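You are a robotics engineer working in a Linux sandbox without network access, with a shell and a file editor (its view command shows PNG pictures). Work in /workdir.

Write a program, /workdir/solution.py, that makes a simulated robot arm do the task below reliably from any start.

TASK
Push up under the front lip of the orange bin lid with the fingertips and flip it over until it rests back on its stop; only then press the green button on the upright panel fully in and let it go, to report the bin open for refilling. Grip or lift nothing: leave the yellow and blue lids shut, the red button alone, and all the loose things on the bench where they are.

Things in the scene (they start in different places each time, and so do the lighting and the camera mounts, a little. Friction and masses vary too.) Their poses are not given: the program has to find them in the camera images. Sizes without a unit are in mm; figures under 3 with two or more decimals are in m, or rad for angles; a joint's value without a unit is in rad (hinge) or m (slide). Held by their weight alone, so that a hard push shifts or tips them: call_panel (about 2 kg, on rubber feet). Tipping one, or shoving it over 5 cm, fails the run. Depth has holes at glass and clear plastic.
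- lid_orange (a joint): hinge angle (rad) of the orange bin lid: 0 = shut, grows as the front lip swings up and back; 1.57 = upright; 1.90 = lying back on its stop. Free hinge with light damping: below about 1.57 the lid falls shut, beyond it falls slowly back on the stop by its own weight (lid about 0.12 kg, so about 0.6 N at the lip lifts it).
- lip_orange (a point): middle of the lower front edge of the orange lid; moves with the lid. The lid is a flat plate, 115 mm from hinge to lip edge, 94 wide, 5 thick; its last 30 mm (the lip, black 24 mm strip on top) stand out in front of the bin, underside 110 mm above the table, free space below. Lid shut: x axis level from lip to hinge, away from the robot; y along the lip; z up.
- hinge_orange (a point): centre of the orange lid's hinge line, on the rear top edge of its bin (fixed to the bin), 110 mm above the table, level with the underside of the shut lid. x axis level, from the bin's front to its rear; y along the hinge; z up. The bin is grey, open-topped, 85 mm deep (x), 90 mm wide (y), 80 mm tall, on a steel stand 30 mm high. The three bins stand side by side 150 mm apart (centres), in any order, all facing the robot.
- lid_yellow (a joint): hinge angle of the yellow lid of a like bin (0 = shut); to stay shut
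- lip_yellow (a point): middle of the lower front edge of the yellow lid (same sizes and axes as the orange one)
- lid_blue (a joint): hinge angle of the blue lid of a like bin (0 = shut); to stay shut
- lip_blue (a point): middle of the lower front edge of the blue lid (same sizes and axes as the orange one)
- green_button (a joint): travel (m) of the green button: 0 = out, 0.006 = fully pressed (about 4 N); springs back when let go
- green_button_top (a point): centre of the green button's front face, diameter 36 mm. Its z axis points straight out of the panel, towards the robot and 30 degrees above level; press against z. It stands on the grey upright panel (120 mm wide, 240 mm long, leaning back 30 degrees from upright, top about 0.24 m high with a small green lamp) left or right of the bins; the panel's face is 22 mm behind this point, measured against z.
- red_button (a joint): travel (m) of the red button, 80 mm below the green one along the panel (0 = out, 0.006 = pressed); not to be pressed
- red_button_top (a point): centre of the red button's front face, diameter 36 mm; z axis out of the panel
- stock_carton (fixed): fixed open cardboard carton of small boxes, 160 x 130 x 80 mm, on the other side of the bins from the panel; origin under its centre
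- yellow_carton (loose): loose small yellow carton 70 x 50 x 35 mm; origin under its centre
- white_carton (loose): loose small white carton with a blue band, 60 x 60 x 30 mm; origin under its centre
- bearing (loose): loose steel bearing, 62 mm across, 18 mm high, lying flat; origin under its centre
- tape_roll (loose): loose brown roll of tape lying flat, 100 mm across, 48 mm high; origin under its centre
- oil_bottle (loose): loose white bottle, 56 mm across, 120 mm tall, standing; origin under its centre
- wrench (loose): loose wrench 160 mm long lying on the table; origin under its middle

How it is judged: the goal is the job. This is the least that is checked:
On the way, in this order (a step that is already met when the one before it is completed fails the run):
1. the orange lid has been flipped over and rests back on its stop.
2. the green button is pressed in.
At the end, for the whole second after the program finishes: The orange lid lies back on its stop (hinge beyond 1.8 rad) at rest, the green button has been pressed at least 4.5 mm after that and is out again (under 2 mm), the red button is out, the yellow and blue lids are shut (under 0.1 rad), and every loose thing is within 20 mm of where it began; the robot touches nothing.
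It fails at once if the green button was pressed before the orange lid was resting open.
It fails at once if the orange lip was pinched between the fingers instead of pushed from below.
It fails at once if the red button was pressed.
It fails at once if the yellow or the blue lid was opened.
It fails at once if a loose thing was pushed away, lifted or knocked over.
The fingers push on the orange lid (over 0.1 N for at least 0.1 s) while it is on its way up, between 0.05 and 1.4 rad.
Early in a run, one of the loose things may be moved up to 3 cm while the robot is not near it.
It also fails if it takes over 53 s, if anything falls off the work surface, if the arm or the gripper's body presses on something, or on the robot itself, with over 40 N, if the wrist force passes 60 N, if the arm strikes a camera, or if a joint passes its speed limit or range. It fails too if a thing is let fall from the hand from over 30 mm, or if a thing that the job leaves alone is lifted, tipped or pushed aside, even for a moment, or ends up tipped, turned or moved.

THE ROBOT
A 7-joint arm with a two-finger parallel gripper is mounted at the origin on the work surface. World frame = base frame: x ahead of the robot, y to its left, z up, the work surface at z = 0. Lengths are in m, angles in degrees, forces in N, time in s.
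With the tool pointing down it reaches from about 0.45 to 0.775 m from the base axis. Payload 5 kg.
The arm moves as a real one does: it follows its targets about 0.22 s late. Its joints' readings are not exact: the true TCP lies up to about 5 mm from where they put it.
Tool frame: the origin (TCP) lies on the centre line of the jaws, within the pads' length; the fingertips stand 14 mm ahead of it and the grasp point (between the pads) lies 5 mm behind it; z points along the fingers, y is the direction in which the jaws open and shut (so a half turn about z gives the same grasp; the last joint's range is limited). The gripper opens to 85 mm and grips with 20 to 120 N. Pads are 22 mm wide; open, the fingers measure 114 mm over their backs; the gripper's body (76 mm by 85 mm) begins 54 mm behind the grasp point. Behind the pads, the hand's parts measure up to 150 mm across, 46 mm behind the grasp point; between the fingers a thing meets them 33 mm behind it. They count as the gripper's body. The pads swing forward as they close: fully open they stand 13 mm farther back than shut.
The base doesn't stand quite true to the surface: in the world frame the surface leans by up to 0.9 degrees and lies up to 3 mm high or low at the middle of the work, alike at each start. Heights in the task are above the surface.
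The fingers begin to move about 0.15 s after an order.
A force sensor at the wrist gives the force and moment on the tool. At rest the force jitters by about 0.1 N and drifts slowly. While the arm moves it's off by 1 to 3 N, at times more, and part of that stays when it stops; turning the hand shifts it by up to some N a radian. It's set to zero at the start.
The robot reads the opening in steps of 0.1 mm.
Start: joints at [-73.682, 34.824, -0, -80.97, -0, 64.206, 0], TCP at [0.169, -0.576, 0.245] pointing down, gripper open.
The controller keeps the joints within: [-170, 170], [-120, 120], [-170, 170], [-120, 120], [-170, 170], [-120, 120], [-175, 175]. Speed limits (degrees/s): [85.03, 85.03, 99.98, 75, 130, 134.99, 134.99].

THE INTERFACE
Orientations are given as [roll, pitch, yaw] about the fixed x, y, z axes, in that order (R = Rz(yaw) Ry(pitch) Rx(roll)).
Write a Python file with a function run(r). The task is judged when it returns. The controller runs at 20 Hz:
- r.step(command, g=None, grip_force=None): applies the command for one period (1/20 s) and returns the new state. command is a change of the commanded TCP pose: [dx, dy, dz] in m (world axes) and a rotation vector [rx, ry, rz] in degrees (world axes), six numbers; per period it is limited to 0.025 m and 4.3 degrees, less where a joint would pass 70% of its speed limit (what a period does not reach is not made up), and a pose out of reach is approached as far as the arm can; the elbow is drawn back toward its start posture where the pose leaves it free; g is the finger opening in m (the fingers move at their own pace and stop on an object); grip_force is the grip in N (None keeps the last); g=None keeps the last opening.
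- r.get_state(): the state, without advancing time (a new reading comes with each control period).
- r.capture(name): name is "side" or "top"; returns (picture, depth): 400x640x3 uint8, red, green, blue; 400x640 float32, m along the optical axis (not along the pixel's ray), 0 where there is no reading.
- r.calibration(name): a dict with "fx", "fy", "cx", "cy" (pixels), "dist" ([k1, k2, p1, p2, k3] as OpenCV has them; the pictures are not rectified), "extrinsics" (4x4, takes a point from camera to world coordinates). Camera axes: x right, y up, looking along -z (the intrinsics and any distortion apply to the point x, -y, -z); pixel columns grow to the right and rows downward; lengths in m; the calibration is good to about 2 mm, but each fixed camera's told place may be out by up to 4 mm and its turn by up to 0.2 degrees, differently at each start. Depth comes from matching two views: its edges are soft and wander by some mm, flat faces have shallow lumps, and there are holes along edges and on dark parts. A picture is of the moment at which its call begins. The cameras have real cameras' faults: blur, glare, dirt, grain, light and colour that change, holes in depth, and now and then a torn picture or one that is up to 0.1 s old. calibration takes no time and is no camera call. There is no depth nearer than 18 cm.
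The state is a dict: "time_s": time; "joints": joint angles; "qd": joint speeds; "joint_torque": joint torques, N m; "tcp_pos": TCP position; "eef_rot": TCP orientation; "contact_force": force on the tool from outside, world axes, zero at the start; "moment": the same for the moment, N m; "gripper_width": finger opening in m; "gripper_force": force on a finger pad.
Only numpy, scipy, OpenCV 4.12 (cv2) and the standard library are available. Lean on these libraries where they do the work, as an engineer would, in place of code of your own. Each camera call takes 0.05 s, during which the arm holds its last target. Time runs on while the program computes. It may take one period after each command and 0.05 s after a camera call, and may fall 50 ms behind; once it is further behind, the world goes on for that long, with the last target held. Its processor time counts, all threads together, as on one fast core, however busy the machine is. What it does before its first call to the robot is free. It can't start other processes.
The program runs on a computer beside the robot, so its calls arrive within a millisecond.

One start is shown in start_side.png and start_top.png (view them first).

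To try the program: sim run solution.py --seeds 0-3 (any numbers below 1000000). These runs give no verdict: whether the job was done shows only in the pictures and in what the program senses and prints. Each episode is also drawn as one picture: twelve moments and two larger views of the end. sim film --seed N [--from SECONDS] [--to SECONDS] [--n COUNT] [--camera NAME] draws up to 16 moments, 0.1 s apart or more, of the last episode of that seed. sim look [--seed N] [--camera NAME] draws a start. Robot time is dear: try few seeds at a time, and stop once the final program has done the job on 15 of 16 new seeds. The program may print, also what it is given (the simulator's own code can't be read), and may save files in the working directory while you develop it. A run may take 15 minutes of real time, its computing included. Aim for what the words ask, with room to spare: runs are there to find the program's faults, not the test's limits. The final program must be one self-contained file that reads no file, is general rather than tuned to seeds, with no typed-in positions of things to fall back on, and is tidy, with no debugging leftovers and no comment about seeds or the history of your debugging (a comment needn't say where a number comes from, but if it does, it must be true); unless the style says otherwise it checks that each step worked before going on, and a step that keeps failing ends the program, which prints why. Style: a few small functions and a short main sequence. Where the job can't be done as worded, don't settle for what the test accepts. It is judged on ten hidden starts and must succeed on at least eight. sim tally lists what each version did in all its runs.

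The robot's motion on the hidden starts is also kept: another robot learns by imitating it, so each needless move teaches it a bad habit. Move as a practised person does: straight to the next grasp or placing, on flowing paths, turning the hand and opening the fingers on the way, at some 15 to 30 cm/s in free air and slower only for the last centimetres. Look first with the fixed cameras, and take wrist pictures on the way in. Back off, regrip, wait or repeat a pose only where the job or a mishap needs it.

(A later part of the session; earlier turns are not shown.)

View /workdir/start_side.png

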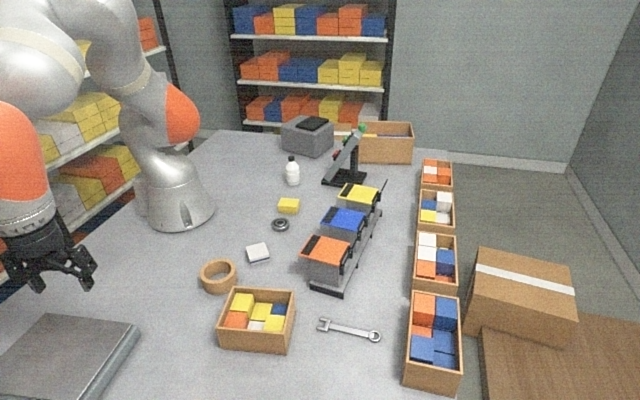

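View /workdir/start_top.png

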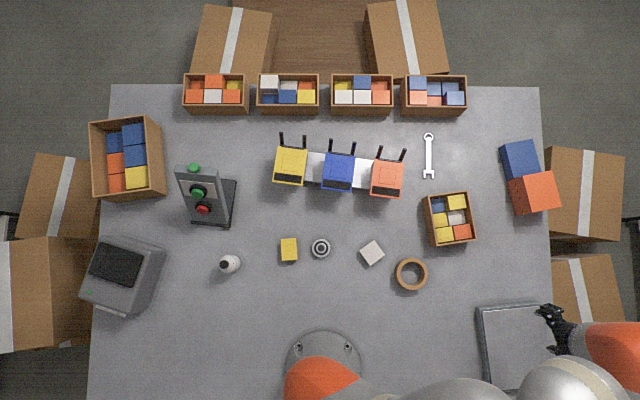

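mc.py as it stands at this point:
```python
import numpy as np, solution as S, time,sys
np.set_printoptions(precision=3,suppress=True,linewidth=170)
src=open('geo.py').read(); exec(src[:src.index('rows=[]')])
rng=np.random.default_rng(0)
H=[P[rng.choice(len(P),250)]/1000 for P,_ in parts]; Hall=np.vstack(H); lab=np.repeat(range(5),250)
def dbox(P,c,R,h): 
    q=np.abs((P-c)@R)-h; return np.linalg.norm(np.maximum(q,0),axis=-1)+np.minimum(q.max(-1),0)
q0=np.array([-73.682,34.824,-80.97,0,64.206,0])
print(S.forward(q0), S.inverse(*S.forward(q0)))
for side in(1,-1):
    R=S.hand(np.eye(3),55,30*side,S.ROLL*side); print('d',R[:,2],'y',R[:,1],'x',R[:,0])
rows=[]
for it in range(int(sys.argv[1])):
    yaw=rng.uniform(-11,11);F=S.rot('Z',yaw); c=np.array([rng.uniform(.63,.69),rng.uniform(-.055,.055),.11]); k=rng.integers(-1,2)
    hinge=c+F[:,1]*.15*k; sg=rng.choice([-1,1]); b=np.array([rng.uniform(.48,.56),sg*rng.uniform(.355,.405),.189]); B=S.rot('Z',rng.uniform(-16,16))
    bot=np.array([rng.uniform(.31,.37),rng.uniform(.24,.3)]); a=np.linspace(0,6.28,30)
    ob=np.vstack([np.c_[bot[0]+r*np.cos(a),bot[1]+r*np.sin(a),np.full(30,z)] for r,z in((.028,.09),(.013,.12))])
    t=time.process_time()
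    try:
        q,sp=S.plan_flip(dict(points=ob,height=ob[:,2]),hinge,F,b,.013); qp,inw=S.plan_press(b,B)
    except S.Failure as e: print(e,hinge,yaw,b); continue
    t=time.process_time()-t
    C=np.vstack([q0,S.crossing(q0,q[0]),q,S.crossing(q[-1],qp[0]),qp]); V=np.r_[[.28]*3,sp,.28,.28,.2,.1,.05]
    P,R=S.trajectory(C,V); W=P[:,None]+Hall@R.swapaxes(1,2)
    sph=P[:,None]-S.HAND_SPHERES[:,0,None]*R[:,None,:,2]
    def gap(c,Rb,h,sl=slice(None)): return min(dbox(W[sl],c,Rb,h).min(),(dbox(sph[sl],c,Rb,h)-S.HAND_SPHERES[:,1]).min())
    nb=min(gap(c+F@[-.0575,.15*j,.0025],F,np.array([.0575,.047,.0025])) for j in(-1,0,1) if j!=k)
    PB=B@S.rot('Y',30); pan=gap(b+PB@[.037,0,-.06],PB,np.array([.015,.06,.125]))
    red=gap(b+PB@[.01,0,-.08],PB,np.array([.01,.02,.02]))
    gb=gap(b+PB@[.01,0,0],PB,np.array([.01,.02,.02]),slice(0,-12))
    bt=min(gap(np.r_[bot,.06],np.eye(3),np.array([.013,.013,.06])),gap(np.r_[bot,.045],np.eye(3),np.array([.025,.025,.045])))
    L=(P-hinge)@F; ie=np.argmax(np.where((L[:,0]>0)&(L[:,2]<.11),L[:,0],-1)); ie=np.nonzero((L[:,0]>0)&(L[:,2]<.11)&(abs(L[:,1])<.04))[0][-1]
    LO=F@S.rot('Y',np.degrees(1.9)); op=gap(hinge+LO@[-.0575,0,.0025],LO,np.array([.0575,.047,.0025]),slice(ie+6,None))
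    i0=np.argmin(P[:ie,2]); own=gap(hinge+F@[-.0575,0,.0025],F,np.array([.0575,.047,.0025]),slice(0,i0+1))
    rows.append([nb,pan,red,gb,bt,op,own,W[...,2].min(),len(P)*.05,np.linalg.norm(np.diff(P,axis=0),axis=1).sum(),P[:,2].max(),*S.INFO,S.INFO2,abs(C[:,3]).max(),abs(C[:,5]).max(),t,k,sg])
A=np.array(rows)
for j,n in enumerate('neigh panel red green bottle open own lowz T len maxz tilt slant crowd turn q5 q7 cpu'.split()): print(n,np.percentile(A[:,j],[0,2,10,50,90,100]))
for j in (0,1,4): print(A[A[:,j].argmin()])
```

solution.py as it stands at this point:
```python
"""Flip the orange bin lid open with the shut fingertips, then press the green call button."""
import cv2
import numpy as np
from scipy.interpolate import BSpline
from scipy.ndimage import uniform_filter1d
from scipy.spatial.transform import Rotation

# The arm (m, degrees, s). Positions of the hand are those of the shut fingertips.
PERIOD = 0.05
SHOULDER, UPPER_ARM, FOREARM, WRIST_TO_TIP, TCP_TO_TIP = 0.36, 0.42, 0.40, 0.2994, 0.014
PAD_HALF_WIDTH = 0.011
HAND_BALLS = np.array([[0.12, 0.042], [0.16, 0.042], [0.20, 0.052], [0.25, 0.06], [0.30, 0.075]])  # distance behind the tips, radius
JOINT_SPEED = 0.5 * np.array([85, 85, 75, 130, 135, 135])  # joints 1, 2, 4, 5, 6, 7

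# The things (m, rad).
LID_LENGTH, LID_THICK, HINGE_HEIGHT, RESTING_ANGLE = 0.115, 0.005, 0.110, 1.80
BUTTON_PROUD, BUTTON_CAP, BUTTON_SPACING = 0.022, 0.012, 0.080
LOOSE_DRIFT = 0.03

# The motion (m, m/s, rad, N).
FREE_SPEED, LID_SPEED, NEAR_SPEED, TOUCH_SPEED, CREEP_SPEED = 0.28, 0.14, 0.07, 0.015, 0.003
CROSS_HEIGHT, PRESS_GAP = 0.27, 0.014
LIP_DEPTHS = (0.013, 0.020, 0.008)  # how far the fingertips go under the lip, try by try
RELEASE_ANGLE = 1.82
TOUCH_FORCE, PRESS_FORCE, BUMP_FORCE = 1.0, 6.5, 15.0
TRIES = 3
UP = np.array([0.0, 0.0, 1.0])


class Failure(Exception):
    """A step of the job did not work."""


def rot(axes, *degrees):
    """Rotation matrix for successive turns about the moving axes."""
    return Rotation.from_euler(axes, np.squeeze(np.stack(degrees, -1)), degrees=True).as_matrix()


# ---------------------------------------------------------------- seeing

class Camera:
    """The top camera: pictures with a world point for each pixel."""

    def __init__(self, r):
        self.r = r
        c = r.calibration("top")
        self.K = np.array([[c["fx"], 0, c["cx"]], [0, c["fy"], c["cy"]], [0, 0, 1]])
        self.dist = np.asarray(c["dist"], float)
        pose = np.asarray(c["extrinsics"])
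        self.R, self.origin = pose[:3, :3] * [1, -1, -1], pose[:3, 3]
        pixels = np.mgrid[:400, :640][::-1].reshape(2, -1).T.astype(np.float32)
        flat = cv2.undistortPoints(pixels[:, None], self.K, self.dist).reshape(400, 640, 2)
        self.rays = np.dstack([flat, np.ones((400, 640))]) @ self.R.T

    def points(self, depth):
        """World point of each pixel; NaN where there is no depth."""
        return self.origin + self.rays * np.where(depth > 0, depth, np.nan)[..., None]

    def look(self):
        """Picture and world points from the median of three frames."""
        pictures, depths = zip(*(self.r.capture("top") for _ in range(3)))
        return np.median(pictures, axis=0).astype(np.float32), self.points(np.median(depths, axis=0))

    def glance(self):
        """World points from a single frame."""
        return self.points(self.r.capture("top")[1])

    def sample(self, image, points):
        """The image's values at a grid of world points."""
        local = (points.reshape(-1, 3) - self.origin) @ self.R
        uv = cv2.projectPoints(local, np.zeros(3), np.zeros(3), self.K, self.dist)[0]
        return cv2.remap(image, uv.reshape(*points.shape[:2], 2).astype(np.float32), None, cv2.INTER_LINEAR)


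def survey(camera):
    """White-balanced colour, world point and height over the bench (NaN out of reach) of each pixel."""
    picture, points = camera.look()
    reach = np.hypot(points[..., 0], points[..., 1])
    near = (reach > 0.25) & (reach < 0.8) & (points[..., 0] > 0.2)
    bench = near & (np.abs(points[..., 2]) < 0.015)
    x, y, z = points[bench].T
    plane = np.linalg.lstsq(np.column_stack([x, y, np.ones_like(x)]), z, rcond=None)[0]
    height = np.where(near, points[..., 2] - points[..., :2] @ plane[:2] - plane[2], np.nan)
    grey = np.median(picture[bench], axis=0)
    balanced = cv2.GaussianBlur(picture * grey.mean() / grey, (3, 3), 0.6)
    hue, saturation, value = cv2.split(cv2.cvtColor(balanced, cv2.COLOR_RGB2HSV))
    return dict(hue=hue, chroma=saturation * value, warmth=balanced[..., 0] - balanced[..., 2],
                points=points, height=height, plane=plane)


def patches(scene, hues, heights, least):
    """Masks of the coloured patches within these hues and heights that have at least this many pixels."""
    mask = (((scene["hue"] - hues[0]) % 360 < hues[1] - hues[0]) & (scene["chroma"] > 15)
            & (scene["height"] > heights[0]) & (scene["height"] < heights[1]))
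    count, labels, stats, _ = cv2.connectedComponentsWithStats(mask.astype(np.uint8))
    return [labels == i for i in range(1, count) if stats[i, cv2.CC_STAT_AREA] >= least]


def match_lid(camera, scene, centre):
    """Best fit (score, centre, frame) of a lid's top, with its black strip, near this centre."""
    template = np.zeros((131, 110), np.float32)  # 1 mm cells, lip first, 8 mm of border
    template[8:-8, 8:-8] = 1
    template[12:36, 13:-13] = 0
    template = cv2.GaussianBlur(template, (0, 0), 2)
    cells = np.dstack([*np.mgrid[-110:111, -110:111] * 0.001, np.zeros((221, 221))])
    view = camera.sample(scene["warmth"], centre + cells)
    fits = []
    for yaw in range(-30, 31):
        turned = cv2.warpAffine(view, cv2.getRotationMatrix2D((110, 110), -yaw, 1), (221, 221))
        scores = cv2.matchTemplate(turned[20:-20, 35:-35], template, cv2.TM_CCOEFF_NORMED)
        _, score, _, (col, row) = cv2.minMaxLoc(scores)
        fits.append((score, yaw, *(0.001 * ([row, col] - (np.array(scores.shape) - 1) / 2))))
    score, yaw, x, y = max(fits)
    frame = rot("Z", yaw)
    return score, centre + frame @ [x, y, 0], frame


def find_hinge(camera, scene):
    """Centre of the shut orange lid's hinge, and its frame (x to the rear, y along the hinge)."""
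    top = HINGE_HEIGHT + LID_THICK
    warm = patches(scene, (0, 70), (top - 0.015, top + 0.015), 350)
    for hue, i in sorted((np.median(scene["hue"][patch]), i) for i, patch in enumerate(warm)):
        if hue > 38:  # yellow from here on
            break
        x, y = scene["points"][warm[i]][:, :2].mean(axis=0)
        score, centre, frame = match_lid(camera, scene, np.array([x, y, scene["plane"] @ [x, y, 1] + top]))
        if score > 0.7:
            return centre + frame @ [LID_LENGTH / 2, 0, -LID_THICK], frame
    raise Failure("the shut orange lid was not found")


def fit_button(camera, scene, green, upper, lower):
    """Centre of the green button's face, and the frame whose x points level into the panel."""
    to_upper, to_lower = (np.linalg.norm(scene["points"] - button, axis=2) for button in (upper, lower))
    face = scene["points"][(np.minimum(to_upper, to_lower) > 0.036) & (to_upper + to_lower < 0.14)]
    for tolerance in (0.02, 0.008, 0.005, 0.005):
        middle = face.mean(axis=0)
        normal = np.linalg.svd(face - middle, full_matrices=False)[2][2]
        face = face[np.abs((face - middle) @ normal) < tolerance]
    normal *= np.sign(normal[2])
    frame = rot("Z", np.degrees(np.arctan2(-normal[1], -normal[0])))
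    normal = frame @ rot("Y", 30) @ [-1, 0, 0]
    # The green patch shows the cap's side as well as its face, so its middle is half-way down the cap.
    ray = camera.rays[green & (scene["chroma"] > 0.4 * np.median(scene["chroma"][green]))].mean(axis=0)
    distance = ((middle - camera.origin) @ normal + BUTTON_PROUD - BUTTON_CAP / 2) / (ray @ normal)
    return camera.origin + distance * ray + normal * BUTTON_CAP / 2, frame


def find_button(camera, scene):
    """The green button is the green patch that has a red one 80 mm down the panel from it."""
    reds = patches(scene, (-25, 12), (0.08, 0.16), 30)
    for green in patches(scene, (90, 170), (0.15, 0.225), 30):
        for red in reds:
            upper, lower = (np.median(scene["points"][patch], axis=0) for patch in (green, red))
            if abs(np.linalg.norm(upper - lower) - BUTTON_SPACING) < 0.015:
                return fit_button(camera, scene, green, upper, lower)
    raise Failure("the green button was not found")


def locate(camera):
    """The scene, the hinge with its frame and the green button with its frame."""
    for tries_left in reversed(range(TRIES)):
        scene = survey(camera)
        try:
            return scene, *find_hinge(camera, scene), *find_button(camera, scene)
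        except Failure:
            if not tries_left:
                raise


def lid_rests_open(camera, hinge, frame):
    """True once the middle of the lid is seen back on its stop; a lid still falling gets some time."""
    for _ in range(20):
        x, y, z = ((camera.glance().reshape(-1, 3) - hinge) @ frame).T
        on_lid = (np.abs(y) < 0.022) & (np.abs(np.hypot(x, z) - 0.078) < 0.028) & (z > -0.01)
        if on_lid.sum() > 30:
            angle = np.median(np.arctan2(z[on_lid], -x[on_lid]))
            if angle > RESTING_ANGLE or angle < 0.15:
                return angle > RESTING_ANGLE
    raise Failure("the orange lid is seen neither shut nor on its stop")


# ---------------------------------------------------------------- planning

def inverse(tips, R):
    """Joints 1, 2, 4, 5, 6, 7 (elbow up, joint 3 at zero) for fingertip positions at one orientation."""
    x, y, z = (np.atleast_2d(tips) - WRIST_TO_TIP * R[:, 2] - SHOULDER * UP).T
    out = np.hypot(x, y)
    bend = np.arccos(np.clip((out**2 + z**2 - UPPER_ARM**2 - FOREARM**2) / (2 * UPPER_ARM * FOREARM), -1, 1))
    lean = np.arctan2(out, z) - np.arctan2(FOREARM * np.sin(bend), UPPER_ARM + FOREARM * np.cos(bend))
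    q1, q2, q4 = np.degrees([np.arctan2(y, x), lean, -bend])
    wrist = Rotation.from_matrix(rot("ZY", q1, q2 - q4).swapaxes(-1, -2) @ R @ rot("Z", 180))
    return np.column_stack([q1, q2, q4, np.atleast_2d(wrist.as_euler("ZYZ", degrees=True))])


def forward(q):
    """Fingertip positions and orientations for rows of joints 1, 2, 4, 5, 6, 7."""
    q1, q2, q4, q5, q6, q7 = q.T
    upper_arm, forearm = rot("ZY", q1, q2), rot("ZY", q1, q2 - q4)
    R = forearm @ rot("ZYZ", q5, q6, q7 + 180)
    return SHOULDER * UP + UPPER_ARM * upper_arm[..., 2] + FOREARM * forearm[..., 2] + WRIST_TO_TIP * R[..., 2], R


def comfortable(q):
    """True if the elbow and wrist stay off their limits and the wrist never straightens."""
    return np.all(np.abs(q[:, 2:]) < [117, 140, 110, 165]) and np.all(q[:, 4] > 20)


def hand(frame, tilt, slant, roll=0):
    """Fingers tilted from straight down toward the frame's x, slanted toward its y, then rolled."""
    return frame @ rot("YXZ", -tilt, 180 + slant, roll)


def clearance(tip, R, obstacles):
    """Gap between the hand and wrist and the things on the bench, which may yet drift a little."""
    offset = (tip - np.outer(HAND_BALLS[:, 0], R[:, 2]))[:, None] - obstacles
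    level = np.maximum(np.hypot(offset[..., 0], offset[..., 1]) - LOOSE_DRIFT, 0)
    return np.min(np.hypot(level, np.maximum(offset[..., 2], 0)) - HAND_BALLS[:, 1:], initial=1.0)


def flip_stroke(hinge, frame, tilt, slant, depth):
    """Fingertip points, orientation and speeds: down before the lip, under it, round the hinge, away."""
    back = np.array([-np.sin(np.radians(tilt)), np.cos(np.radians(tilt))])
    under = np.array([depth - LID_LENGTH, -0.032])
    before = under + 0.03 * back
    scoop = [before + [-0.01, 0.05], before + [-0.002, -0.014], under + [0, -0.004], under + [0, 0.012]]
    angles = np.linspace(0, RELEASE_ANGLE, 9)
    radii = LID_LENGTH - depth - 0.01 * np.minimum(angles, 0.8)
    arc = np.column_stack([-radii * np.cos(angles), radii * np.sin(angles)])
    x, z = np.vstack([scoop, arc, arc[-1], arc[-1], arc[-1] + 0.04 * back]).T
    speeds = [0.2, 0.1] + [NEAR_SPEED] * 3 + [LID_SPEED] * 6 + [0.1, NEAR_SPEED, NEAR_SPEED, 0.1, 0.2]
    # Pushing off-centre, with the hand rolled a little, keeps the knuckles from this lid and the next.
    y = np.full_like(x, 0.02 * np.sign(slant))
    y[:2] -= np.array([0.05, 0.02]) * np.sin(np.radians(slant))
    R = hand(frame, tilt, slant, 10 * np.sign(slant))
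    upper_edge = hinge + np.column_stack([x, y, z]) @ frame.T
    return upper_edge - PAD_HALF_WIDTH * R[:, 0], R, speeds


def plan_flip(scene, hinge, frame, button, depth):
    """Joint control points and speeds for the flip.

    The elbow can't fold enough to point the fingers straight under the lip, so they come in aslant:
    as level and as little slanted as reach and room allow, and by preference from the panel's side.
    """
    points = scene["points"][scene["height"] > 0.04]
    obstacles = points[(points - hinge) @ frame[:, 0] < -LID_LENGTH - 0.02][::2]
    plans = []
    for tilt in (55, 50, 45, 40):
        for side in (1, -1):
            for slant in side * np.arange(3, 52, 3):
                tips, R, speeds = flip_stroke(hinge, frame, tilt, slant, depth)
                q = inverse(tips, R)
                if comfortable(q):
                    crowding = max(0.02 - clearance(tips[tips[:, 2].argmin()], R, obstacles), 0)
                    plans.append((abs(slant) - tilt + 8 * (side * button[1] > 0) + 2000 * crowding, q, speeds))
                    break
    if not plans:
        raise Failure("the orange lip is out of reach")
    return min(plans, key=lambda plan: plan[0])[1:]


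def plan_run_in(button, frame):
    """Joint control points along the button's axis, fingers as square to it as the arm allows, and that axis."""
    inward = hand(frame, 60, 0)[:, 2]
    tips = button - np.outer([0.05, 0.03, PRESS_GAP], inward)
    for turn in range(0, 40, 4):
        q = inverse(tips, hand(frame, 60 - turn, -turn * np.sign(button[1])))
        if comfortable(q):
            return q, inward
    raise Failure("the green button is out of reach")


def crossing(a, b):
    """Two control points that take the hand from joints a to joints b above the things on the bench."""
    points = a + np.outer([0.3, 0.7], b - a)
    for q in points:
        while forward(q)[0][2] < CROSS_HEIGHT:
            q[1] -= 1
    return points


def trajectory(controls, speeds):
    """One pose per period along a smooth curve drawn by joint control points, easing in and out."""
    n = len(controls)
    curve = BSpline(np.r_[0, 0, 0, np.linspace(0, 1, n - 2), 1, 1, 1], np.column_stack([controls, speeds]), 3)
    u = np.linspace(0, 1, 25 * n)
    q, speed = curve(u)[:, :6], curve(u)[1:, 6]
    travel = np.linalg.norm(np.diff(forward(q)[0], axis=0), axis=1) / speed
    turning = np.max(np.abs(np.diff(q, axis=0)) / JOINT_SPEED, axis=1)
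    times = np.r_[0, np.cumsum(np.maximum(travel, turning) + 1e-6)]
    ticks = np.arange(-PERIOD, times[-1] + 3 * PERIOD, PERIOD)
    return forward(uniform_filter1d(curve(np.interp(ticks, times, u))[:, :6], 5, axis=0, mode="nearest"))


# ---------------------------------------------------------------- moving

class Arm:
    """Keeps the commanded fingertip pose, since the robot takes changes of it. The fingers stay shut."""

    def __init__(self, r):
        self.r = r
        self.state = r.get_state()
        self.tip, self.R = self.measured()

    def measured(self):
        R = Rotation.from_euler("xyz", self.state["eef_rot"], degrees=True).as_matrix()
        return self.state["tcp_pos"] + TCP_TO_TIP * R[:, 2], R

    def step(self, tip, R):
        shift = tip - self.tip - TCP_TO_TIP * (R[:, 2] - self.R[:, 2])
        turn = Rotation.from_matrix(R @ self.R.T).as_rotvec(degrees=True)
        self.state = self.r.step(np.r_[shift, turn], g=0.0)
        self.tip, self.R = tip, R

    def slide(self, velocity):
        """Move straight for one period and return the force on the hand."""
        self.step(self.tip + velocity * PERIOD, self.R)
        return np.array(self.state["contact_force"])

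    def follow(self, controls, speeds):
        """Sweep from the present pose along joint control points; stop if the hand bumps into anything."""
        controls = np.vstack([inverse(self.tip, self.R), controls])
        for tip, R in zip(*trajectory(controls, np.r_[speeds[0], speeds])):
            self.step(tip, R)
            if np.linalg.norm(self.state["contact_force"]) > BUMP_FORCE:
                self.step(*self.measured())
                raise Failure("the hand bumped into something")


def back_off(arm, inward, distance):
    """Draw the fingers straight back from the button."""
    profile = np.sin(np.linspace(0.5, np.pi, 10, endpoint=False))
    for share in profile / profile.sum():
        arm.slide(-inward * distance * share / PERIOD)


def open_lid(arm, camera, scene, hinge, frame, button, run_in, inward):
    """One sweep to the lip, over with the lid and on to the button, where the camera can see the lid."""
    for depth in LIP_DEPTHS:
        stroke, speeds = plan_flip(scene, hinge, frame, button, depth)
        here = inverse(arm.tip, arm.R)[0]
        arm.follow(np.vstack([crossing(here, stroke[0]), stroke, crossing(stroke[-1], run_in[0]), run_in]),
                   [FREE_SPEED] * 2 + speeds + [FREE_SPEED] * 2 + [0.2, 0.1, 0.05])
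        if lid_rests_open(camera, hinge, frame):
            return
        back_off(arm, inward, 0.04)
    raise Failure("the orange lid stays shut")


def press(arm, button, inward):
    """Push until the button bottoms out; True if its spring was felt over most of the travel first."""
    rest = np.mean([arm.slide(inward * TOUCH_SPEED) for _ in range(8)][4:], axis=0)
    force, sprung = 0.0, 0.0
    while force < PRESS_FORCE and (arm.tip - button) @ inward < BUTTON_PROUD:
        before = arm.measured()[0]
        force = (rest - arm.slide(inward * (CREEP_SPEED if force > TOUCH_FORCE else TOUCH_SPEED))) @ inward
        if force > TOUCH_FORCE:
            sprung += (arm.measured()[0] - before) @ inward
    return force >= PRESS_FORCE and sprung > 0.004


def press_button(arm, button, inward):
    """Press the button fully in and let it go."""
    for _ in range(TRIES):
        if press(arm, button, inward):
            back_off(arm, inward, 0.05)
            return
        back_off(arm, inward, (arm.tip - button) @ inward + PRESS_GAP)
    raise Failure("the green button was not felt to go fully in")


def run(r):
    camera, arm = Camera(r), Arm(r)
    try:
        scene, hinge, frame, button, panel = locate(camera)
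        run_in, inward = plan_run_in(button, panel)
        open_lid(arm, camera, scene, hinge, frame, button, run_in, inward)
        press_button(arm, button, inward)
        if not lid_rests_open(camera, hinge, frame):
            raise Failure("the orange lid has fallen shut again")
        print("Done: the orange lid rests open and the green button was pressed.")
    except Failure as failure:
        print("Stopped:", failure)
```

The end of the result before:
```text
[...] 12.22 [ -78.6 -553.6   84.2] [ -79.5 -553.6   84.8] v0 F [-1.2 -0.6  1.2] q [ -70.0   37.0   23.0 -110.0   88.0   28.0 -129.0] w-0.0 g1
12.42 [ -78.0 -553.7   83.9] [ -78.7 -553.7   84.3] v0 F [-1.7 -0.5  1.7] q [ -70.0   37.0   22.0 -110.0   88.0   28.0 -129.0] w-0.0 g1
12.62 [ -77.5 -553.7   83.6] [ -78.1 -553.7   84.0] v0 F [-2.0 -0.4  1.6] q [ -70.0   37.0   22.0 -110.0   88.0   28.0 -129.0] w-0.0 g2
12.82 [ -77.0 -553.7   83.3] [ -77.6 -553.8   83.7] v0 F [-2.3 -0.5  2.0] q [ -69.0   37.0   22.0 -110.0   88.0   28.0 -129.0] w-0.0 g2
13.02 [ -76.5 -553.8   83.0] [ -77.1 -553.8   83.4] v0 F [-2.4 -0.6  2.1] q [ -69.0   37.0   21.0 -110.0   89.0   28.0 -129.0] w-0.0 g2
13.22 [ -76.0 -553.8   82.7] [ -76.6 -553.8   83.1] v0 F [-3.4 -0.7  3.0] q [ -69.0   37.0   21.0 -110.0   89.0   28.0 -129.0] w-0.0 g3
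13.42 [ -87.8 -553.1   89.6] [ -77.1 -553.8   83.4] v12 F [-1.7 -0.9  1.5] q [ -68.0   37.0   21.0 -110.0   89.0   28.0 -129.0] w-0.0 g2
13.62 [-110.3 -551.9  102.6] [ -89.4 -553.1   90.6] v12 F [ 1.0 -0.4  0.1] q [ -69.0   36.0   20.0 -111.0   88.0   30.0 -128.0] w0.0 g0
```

```bash
cd /workdir; python3 - <<'E'
s=open('solution.py').read()
def rep(a,b):
    global s
    assert a in s,a
    s=s.replace(a,b)
rep('''    for hue, i in sorted((np.median(scene["hue"][patch]), i) for i, patch in enumerate(warm)):
        if hue > 38:  # yellow from here on
            break
''','''    hues = [np.median(scene["hue"][patch]) for patch in warm]
    for i in np.argsort(hues):
        if hues[i] > max(40, max(hues) - 10):  # yellow; bright light shifts both lids' hues upward
            break
''')
rep('''under + [0, -0.004], under + [0, 0.012]]''','''under + [0.003, -0.004], under + [0.001, 0.012]]''')
rep('''    radii = LID_LENGTH - depth - 0.01 * np.minimum(angles, 0.8)
''','''    radii = LID_LENGTH - depth - np.interp(angles, [0.45, 1.2], [0, 0.008])
''')
a=s.index('def crossing'); b=s.index('def trajectory')
s=s[:a]+'''def crossing(a, b):
    """Joint control points that take the fingertips straight from joints a to b, above the things on the bench."""
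    shares = np.array([0.25, 0.5, 0.75])
    start, end = forward(np.array([a, b]))[0]
    tips = start + np.outer(shares, end - start)
    tips[:, 2] = np.maximum(tips[:, 2], CROSS_HEIGHT)
    turns = forward(a + np.outer(shares, b - a))[1]
    q = np.vstack([inverse(tip, R) for tip, R in zip(tips, turns)])
    q[:, 2] = np.maximum(q[:, 2], -ELBOW_FOLD)
    return q


'''+s[b:]
rep("[117, 140, 110, 165]","[ELBOW_FOLD, 140, 110, 165]")
rep("PAD_HALF_WIDTH = 0.011","PAD_HALF_WIDTH, ELBOW_FOLD = 0.011, 117")
rep("CROSS_HEIGHT, PRESS_GAP = 0.27, 0.014","CROSS_HEIGHT, PRESS_GAP = 0.24, 0.016")
rep("[FREE_SPEED] * 2 + speeds + [FREE_SPEED] * 2","[FREE_SPEED] * 3 + speeds + [FREE_SPEED] * 3")
rep("[0.05, 0.03, PRESS_GAP]","[0.05, 0.032, PRESS_GAP]")
open('solution.py','w').write(s)
s=open('mc.py').read()
rep("S.plan_press","S.plan_run_in"); rep("np.r_[[.28]*3,sp,.28,.28,","np.r_[[.28]*4,sp,.28,.28,.28,"); rep("S.ROLL","10"); s=s.replace("HAND_SPHERES","HAND_BALLS")
rep("*S.INFO,S.INFO2,","*info,"); rep("    rows.append(","""    dl=R[i0][:,2]@F; v=np.linalg.norm(np.diff(P,axis=0),axis=1)*20
    info=[np.degrees(np.arctan2(dl[0],-dl[2])),np.degrees(np.arcsin(dl[1])),v[ie+12:-16].min(),v[6:i0-16].min(),C[:,4].min()]
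    if it<4: print((v[::3]*100).round().astype(int))
    rows.append(""")
rep("crowd turn","vcross vstart q6min"); rep("(.355,.405)","(.35,.43)"); rep("(.48,.56)","(.475,.56)");rep("uniform(.63,.69)","uniform(.625,.70)")
open('mc.py','w').write(s)
E
python3 mc.py 250
```

```text
(array([ 0.169, -0.576,  0.231]), array([[ 0.281, -0.96 ,  0.   ],
       [-0.96 , -0.281, -0.   ],
       [ 0.   ,  0.   , -1.   ]])) [[-73.682  34.824 -80.97   -0.     64.206  -0.   ]]
d [ 0.709  0.5   -0.497] y [ 0.304 -0.853 -0.425] x [ 0.636 -0.15   0.757]
d [ 0.709 -0.5   -0.497] y [-0.304 -0.853  0.425] x [0.636 0.15  0.757]
[11 28 28 28 27 25 24 23 22 22 23 23 24 26 27 27 27 26 25 24 22 21 19 17 14 11  9  6  7  7  8 10 13 14 14 14 14 13 11  9  3 14 19 24 26 28 28 27 26 22 13  8  3]
[11 28 28 28 27 25 24 23 22 22 22 23 24 26 27 27 27 26 25 24 23 21 20 18 15 12 10  7  6  7  7  9 12 14 14 14 14 14 12  9  3 10 16 20 21 19 17 16 15 15 15 16 17 17 17 16
 15 13 13 13 14 16 17 19 19 15  8  4  0]
[11 28 28 27 25 24 23 22 22 22 23 24 26 27 27 26 25 23 22 20 18 15 12 10  8  6  7  7  9 12 14 14 14 14 14 12 10  4  9 16 21 24 26 27 28 28 28 27 26 24 21 11  8  2]
[11 28 28 28 28 27 25 24 23 23 23 23 23 24 25 27 27 26 25 24 22 21 19 16 13 11  9  5  7  7  8 11 13 14 14 14 14 13 10  7  7 16 21 26 28 28 27 24 13  9  3]
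neigh [0.015 0.017 0.023 0.07  0.075 0.081]
panel [-0.     0.013  0.023  0.036  0.038  0.038]
red [0.046 0.052 0.052 0.052 0.052 0.053]
green [0.017 0.02  0.023 0.031 0.04  0.048]
bottle [0.027 0.028 0.033 0.128 0.358 0.443]
open [0.039 0.044 0.046 0.054 0.069 0.077]
own [0.007 0.007 0.01  0.013 0.015 0.015]
lowz [0.057 0.058 0.059 0.06  0.064 0.067]
T [ 6.4    6.648  6.95   8.475 10.105 10.65 ]
len [1.099 1.163 1.25  1.457 1.682 1.784]
maxz [0.236 0.236 0.237 0.24  0.243 0.26 ]
tilt [40.003 40.004 45.002 54.987 54.993 54.998]
slant [-50.99  -42.06  -38.995  18.     41.993  50.99 ]
vcross [0.056 0.073 0.086 0.247 0.272 0.277]
vstart [0.195 0.198 0.2   0.204 0.209 0.214]
q6min [20.663 36.641 38.589 46.29  53.489 58.431]
q5 [ 83.986  88.082  91.549  99.384 108.519 120.482]
q7 [122.098 128.807 133.945 140.14  145.627 164.285]
cpu [0.02  0.03  0.034 0.043 0.058 0.075]
[  0.015   0.037   0.052   0.045   0.032   0.056   0.013   0.057   8.05    1.453   0.247  54.975 -50.99    0.252   0.207  37.385 111.462 141.04    0.059   0.      1.   ]
[  0.065  -0.      0.052   0.017   0.044   0.07    0.013   0.06    8.25    1.537   0.24   54.992 -17.999   0.268   0.201  42.876 105.713 139.681   0.031   1.      1.   ]
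[  0.074   0.038   0.052   0.029   0.027   0.051   0.008   0.066  10.      1.682   0.241  40.008 -39.001   0.134   0.203  49.265  96.521 141.261   0.054   1.     -1.   ]
```

```bash
cd /workdir; cat >> mc.py <<'E'
print(A[np.argsort(A[:,13])[:6]])
E
for cfg in "0.27 0.04" "0.26 0.06" "0.27 0.06"; do set -- $cfg; sed -i -E "s/^CROSS_HEIGHT, PRESS_GAP = [0-9.]+/CROSS_HEIGHT, PRESS_GAP = $1/; s/arc\[-1\] \+ [0-9.]+ \* back/arc[-1] + $2 * back/" solution.py; echo == $cfg; python3 mc.py 250 | grep -E "^(neigh|panel|green|T |slant|vcross|q6min|q7|len)|^ ?\[\[? +-?0\.0"; done
```

```text
== 0.27 0.04
neigh [0.016 0.017 0.023 0.071 0.075 0.081]
panel [0.019 0.024 0.03  0.037 0.038 0.038]
green [0.021 0.024 0.026 0.036 0.045 0.053]
T [ 6.6    6.848  7.195  8.625 10.25  10.75 ]
len [1.15  1.213 1.296 1.492 1.71  1.814]
slant [-50.99  -42.06  -38.995  17.999  41.993  50.99 ]
vcross [0.051 0.071 0.082 0.244 0.265 0.27 ]
q6min [20.663 36.641 38.589 46.29  53.489 58.431]
q7 [122.098 128.807 133.945 140.14  145.627 164.285]
[  0.016   0.037   0.052   0.05    0.032   0.058   0.013   0.057   8.2     1.492   0.274  54.974 -50.99    0.248   0.2    37.385 111.462 141.04    0.057   0.      1.   ]
[  0.077   0.019   0.052   0.041   0.347   0.061   0.012   0.058   6.85    1.213   0.27   54.981  47.991   0.269   0.201  56.227  89.538 140.682   0.053  -1.     -1.   ]
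[  0.074   0.038   0.052   0.031   0.027   0.051   0.008   0.066  10.15    1.708   0.267  40.008 -39.      0.132   0.199  49.265  96.521 141.261   0.041   1.     -1.   ]
[[  0.02    0.036   0.052   0.028   0.125   0.047   0.013   0.058   9.7     1.433   0.266  54.98   44.992   0.051   0.196  48.663  95.639 136.333   0.045   0.
 [  0.031   0.037   0.052   0.028   0.06    0.047   0.013   0.06    9.85    1.414   0.267  54.985 -35.994   0.053   0.199  47.329 100.599 136.241   0.044   0.
 [  0.031   0.033   0.052   0.026   0.053   0.048   0.013   0.06    9.85    1.413   0.267  54.987 -35.995   0.055   0.202  52.598  99.447 141.209   0.047   0.
 [  0.023   0.036   0.052   0.032   0.139   0.048   0.013   0.059   9.6     1.466   0.266  54.982  41.993   0.066   0.196  43.396  97.111 132.815   0.055   0.
 [  0.027   0.037   0.052   0.033   0.033   0.046   0.011   0.062  10.      1.493   0.267  49.995 -38.995   0.07    0.2    38.564 108.602 140.08    0.055   0.
 [  0.026   0.038   0.052   0.03    0.049   0.046   0.009   0.064   9.6     1.4     0.267  45.    -38.997   0.071   0.199  50.186  95.278 141.486   0.044   0.
== 0.26 0.06
neigh [0.015 0.017 0.023 0.071 0.075 0.081]
panel [0.014 0.023 0.03  0.037 0.038 0.038]
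green [0.02  0.023 0.026 0.035 0.045 0.051]
T [ 6.6    6.849  7.195  8.675 10.3   10.8  ]
len [1.137 1.203 1.287 1.487 1.707 1.81 ]
slant [-50.99  -42.059 -38.995  18.     41.993  50.99 ]
vcross [0.053 0.071 0.082 0.244 0.267 0.274]
q6min [20.663 36.641 38.589 46.29  53.489 58.431]
q7 [122.098 128.807 133.945 140.14  145.627 164.285]
[  0.015   0.037   0.052   0.049   0.032   0.059   0.013   0.057   8.25    1.488   0.269  54.975 -50.99    0.248   0.204  37.385 111.462 141.04    0.059   0.      1.   ]
[  0.068   0.014   0.052   0.027   0.044   0.072   0.013   0.06    8.45    1.567   0.26   54.992 -17.999   0.263   0.199  42.876 105.713 139.681   0.043   1.      1.   ]
[  0.074   0.038   0.052   0.031   0.027   0.052   0.007   0.066  10.2     1.707   0.258  40.004 -38.999   0.131   0.196  49.265  96.521 141.261   0.04    1.     -1.   ]
[[  0.02    0.035   0.052   0.027   0.125   0.052   0.013   0.059   9.75    1.428   0.256  54.981  44.992   0.053   0.199  48.663  95.639 136.333   0.05    0.
 [  0.031   0.037   0.052   0.027   0.06    0.052   0.013   0.06    9.9     1.41    0.257  54.986 -35.995   0.056   0.203  47.329 100.599 136.241   0.046   0.
 [  0.031   0.03    0.052   0.025   0.053   0.053   0.013   0.06    9.9     1.408   0.257  54.986 -35.994   0.057   0.2    52.598  99.447 141.209   0.039   0.
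 [  0.023   0.036   0.052   0.032   0.139   0.052   0.013   0.059   9.7     1.462   0.257  54.983  41.993   0.068   0.199  43.396  97.111 132.815   0.045   0.
 [  0.027   0.037   0.052   0.033   0.033   0.051   0.012   0.062  10.05    1.492   0.26   49.993 -38.995   0.069   0.198  38.564 108.602 140.08    0.047   0.
 [  0.026   0.038   0.052   0.029   0.049   0.051   0.009   0.064   9.65    1.399   0.257  45.003 -38.998   0.071   0.203  50.186  95.278 141.486   0.052   0.
== 0.27 0.06
neigh [0.016 0.017 0.023 0.071 0.075 0.081]
panel [0.018 0.025 0.032 0.037 0.038 0.038]
green [0.021 0.024 0.027 0.037 0.047 0.054]
T [ 6.7    6.948  7.25   8.725 10.35  10.85 ]
len [1.155 1.22  1.303 1.5   1.717 1.821]
slant [-50.99  -42.06  -38.995  17.999  41.993  50.99 ]
vcross [0.052 0.07  0.081 0.243 0.265 0.271]
q6min [20.663 36.641 38.589 46.29  53.489 58.431]
q7 [122.098 128.807 133.945 140.14  145.627 164.285]
[  0.016   0.037   0.052   0.05    0.032   0.062   0.013   0.057   8.3     1.502   0.278  54.974 -50.99    0.248   0.2    37.385 111.462 141.04    0.042   0.      1.   ]
[  0.077   0.018   0.052   0.043   0.347   0.062   0.012   0.058   6.95    1.222   0.27   54.981  47.991   0.268   0.201  56.227  89.538 140.682   0.053  -1.     -1.   ]
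[  0.074   0.038   0.052   0.031   0.027   0.054   0.008   0.066  10.25    1.717   0.267  40.008 -39.      0.131   0.199  49.265  96.521 141.261   0.031   1.     -1.   ]
[[  0.02    0.037   0.052   0.028   0.125   0.053   0.013   0.058   9.8     1.44    0.266  54.98   44.992   0.052   0.196  48.663  95.639 136.333   0.049   0.
 [  0.031   0.037   0.052   0.028   0.06    0.053   0.013   0.06    9.95    1.422   0.267  54.985 -35.994   0.055   0.199  47.329 100.599 136.241   0.044   0.
 [  0.031   0.034   0.052   0.026   0.053   0.05    0.013   0.06    9.95    1.42    0.267  54.987 -35.995   0.056   0.202  52.598  99.447 141.209   0.049   0.
 [  0.023   0.036   0.052   0.033   0.139   0.054   0.013   0.059   9.7     1.474   0.266  54.982  41.993   0.067   0.196  43.396  97.111 132.815   0.043   0.
 [  0.027   0.037   0.052   0.033   0.033   0.052   0.011   0.062  10.05    1.504   0.267  49.995 -38.995   0.068   0.2    38.564 108.602 140.08    0.048   0.
 [  0.026   0.038   0.052   0.03    0.049   0.049   0.009   0.064   9.7     1.411   0.267  45.    -38.997   0.07    0.199  50.186  95.278 141.486   0.043   0.
```

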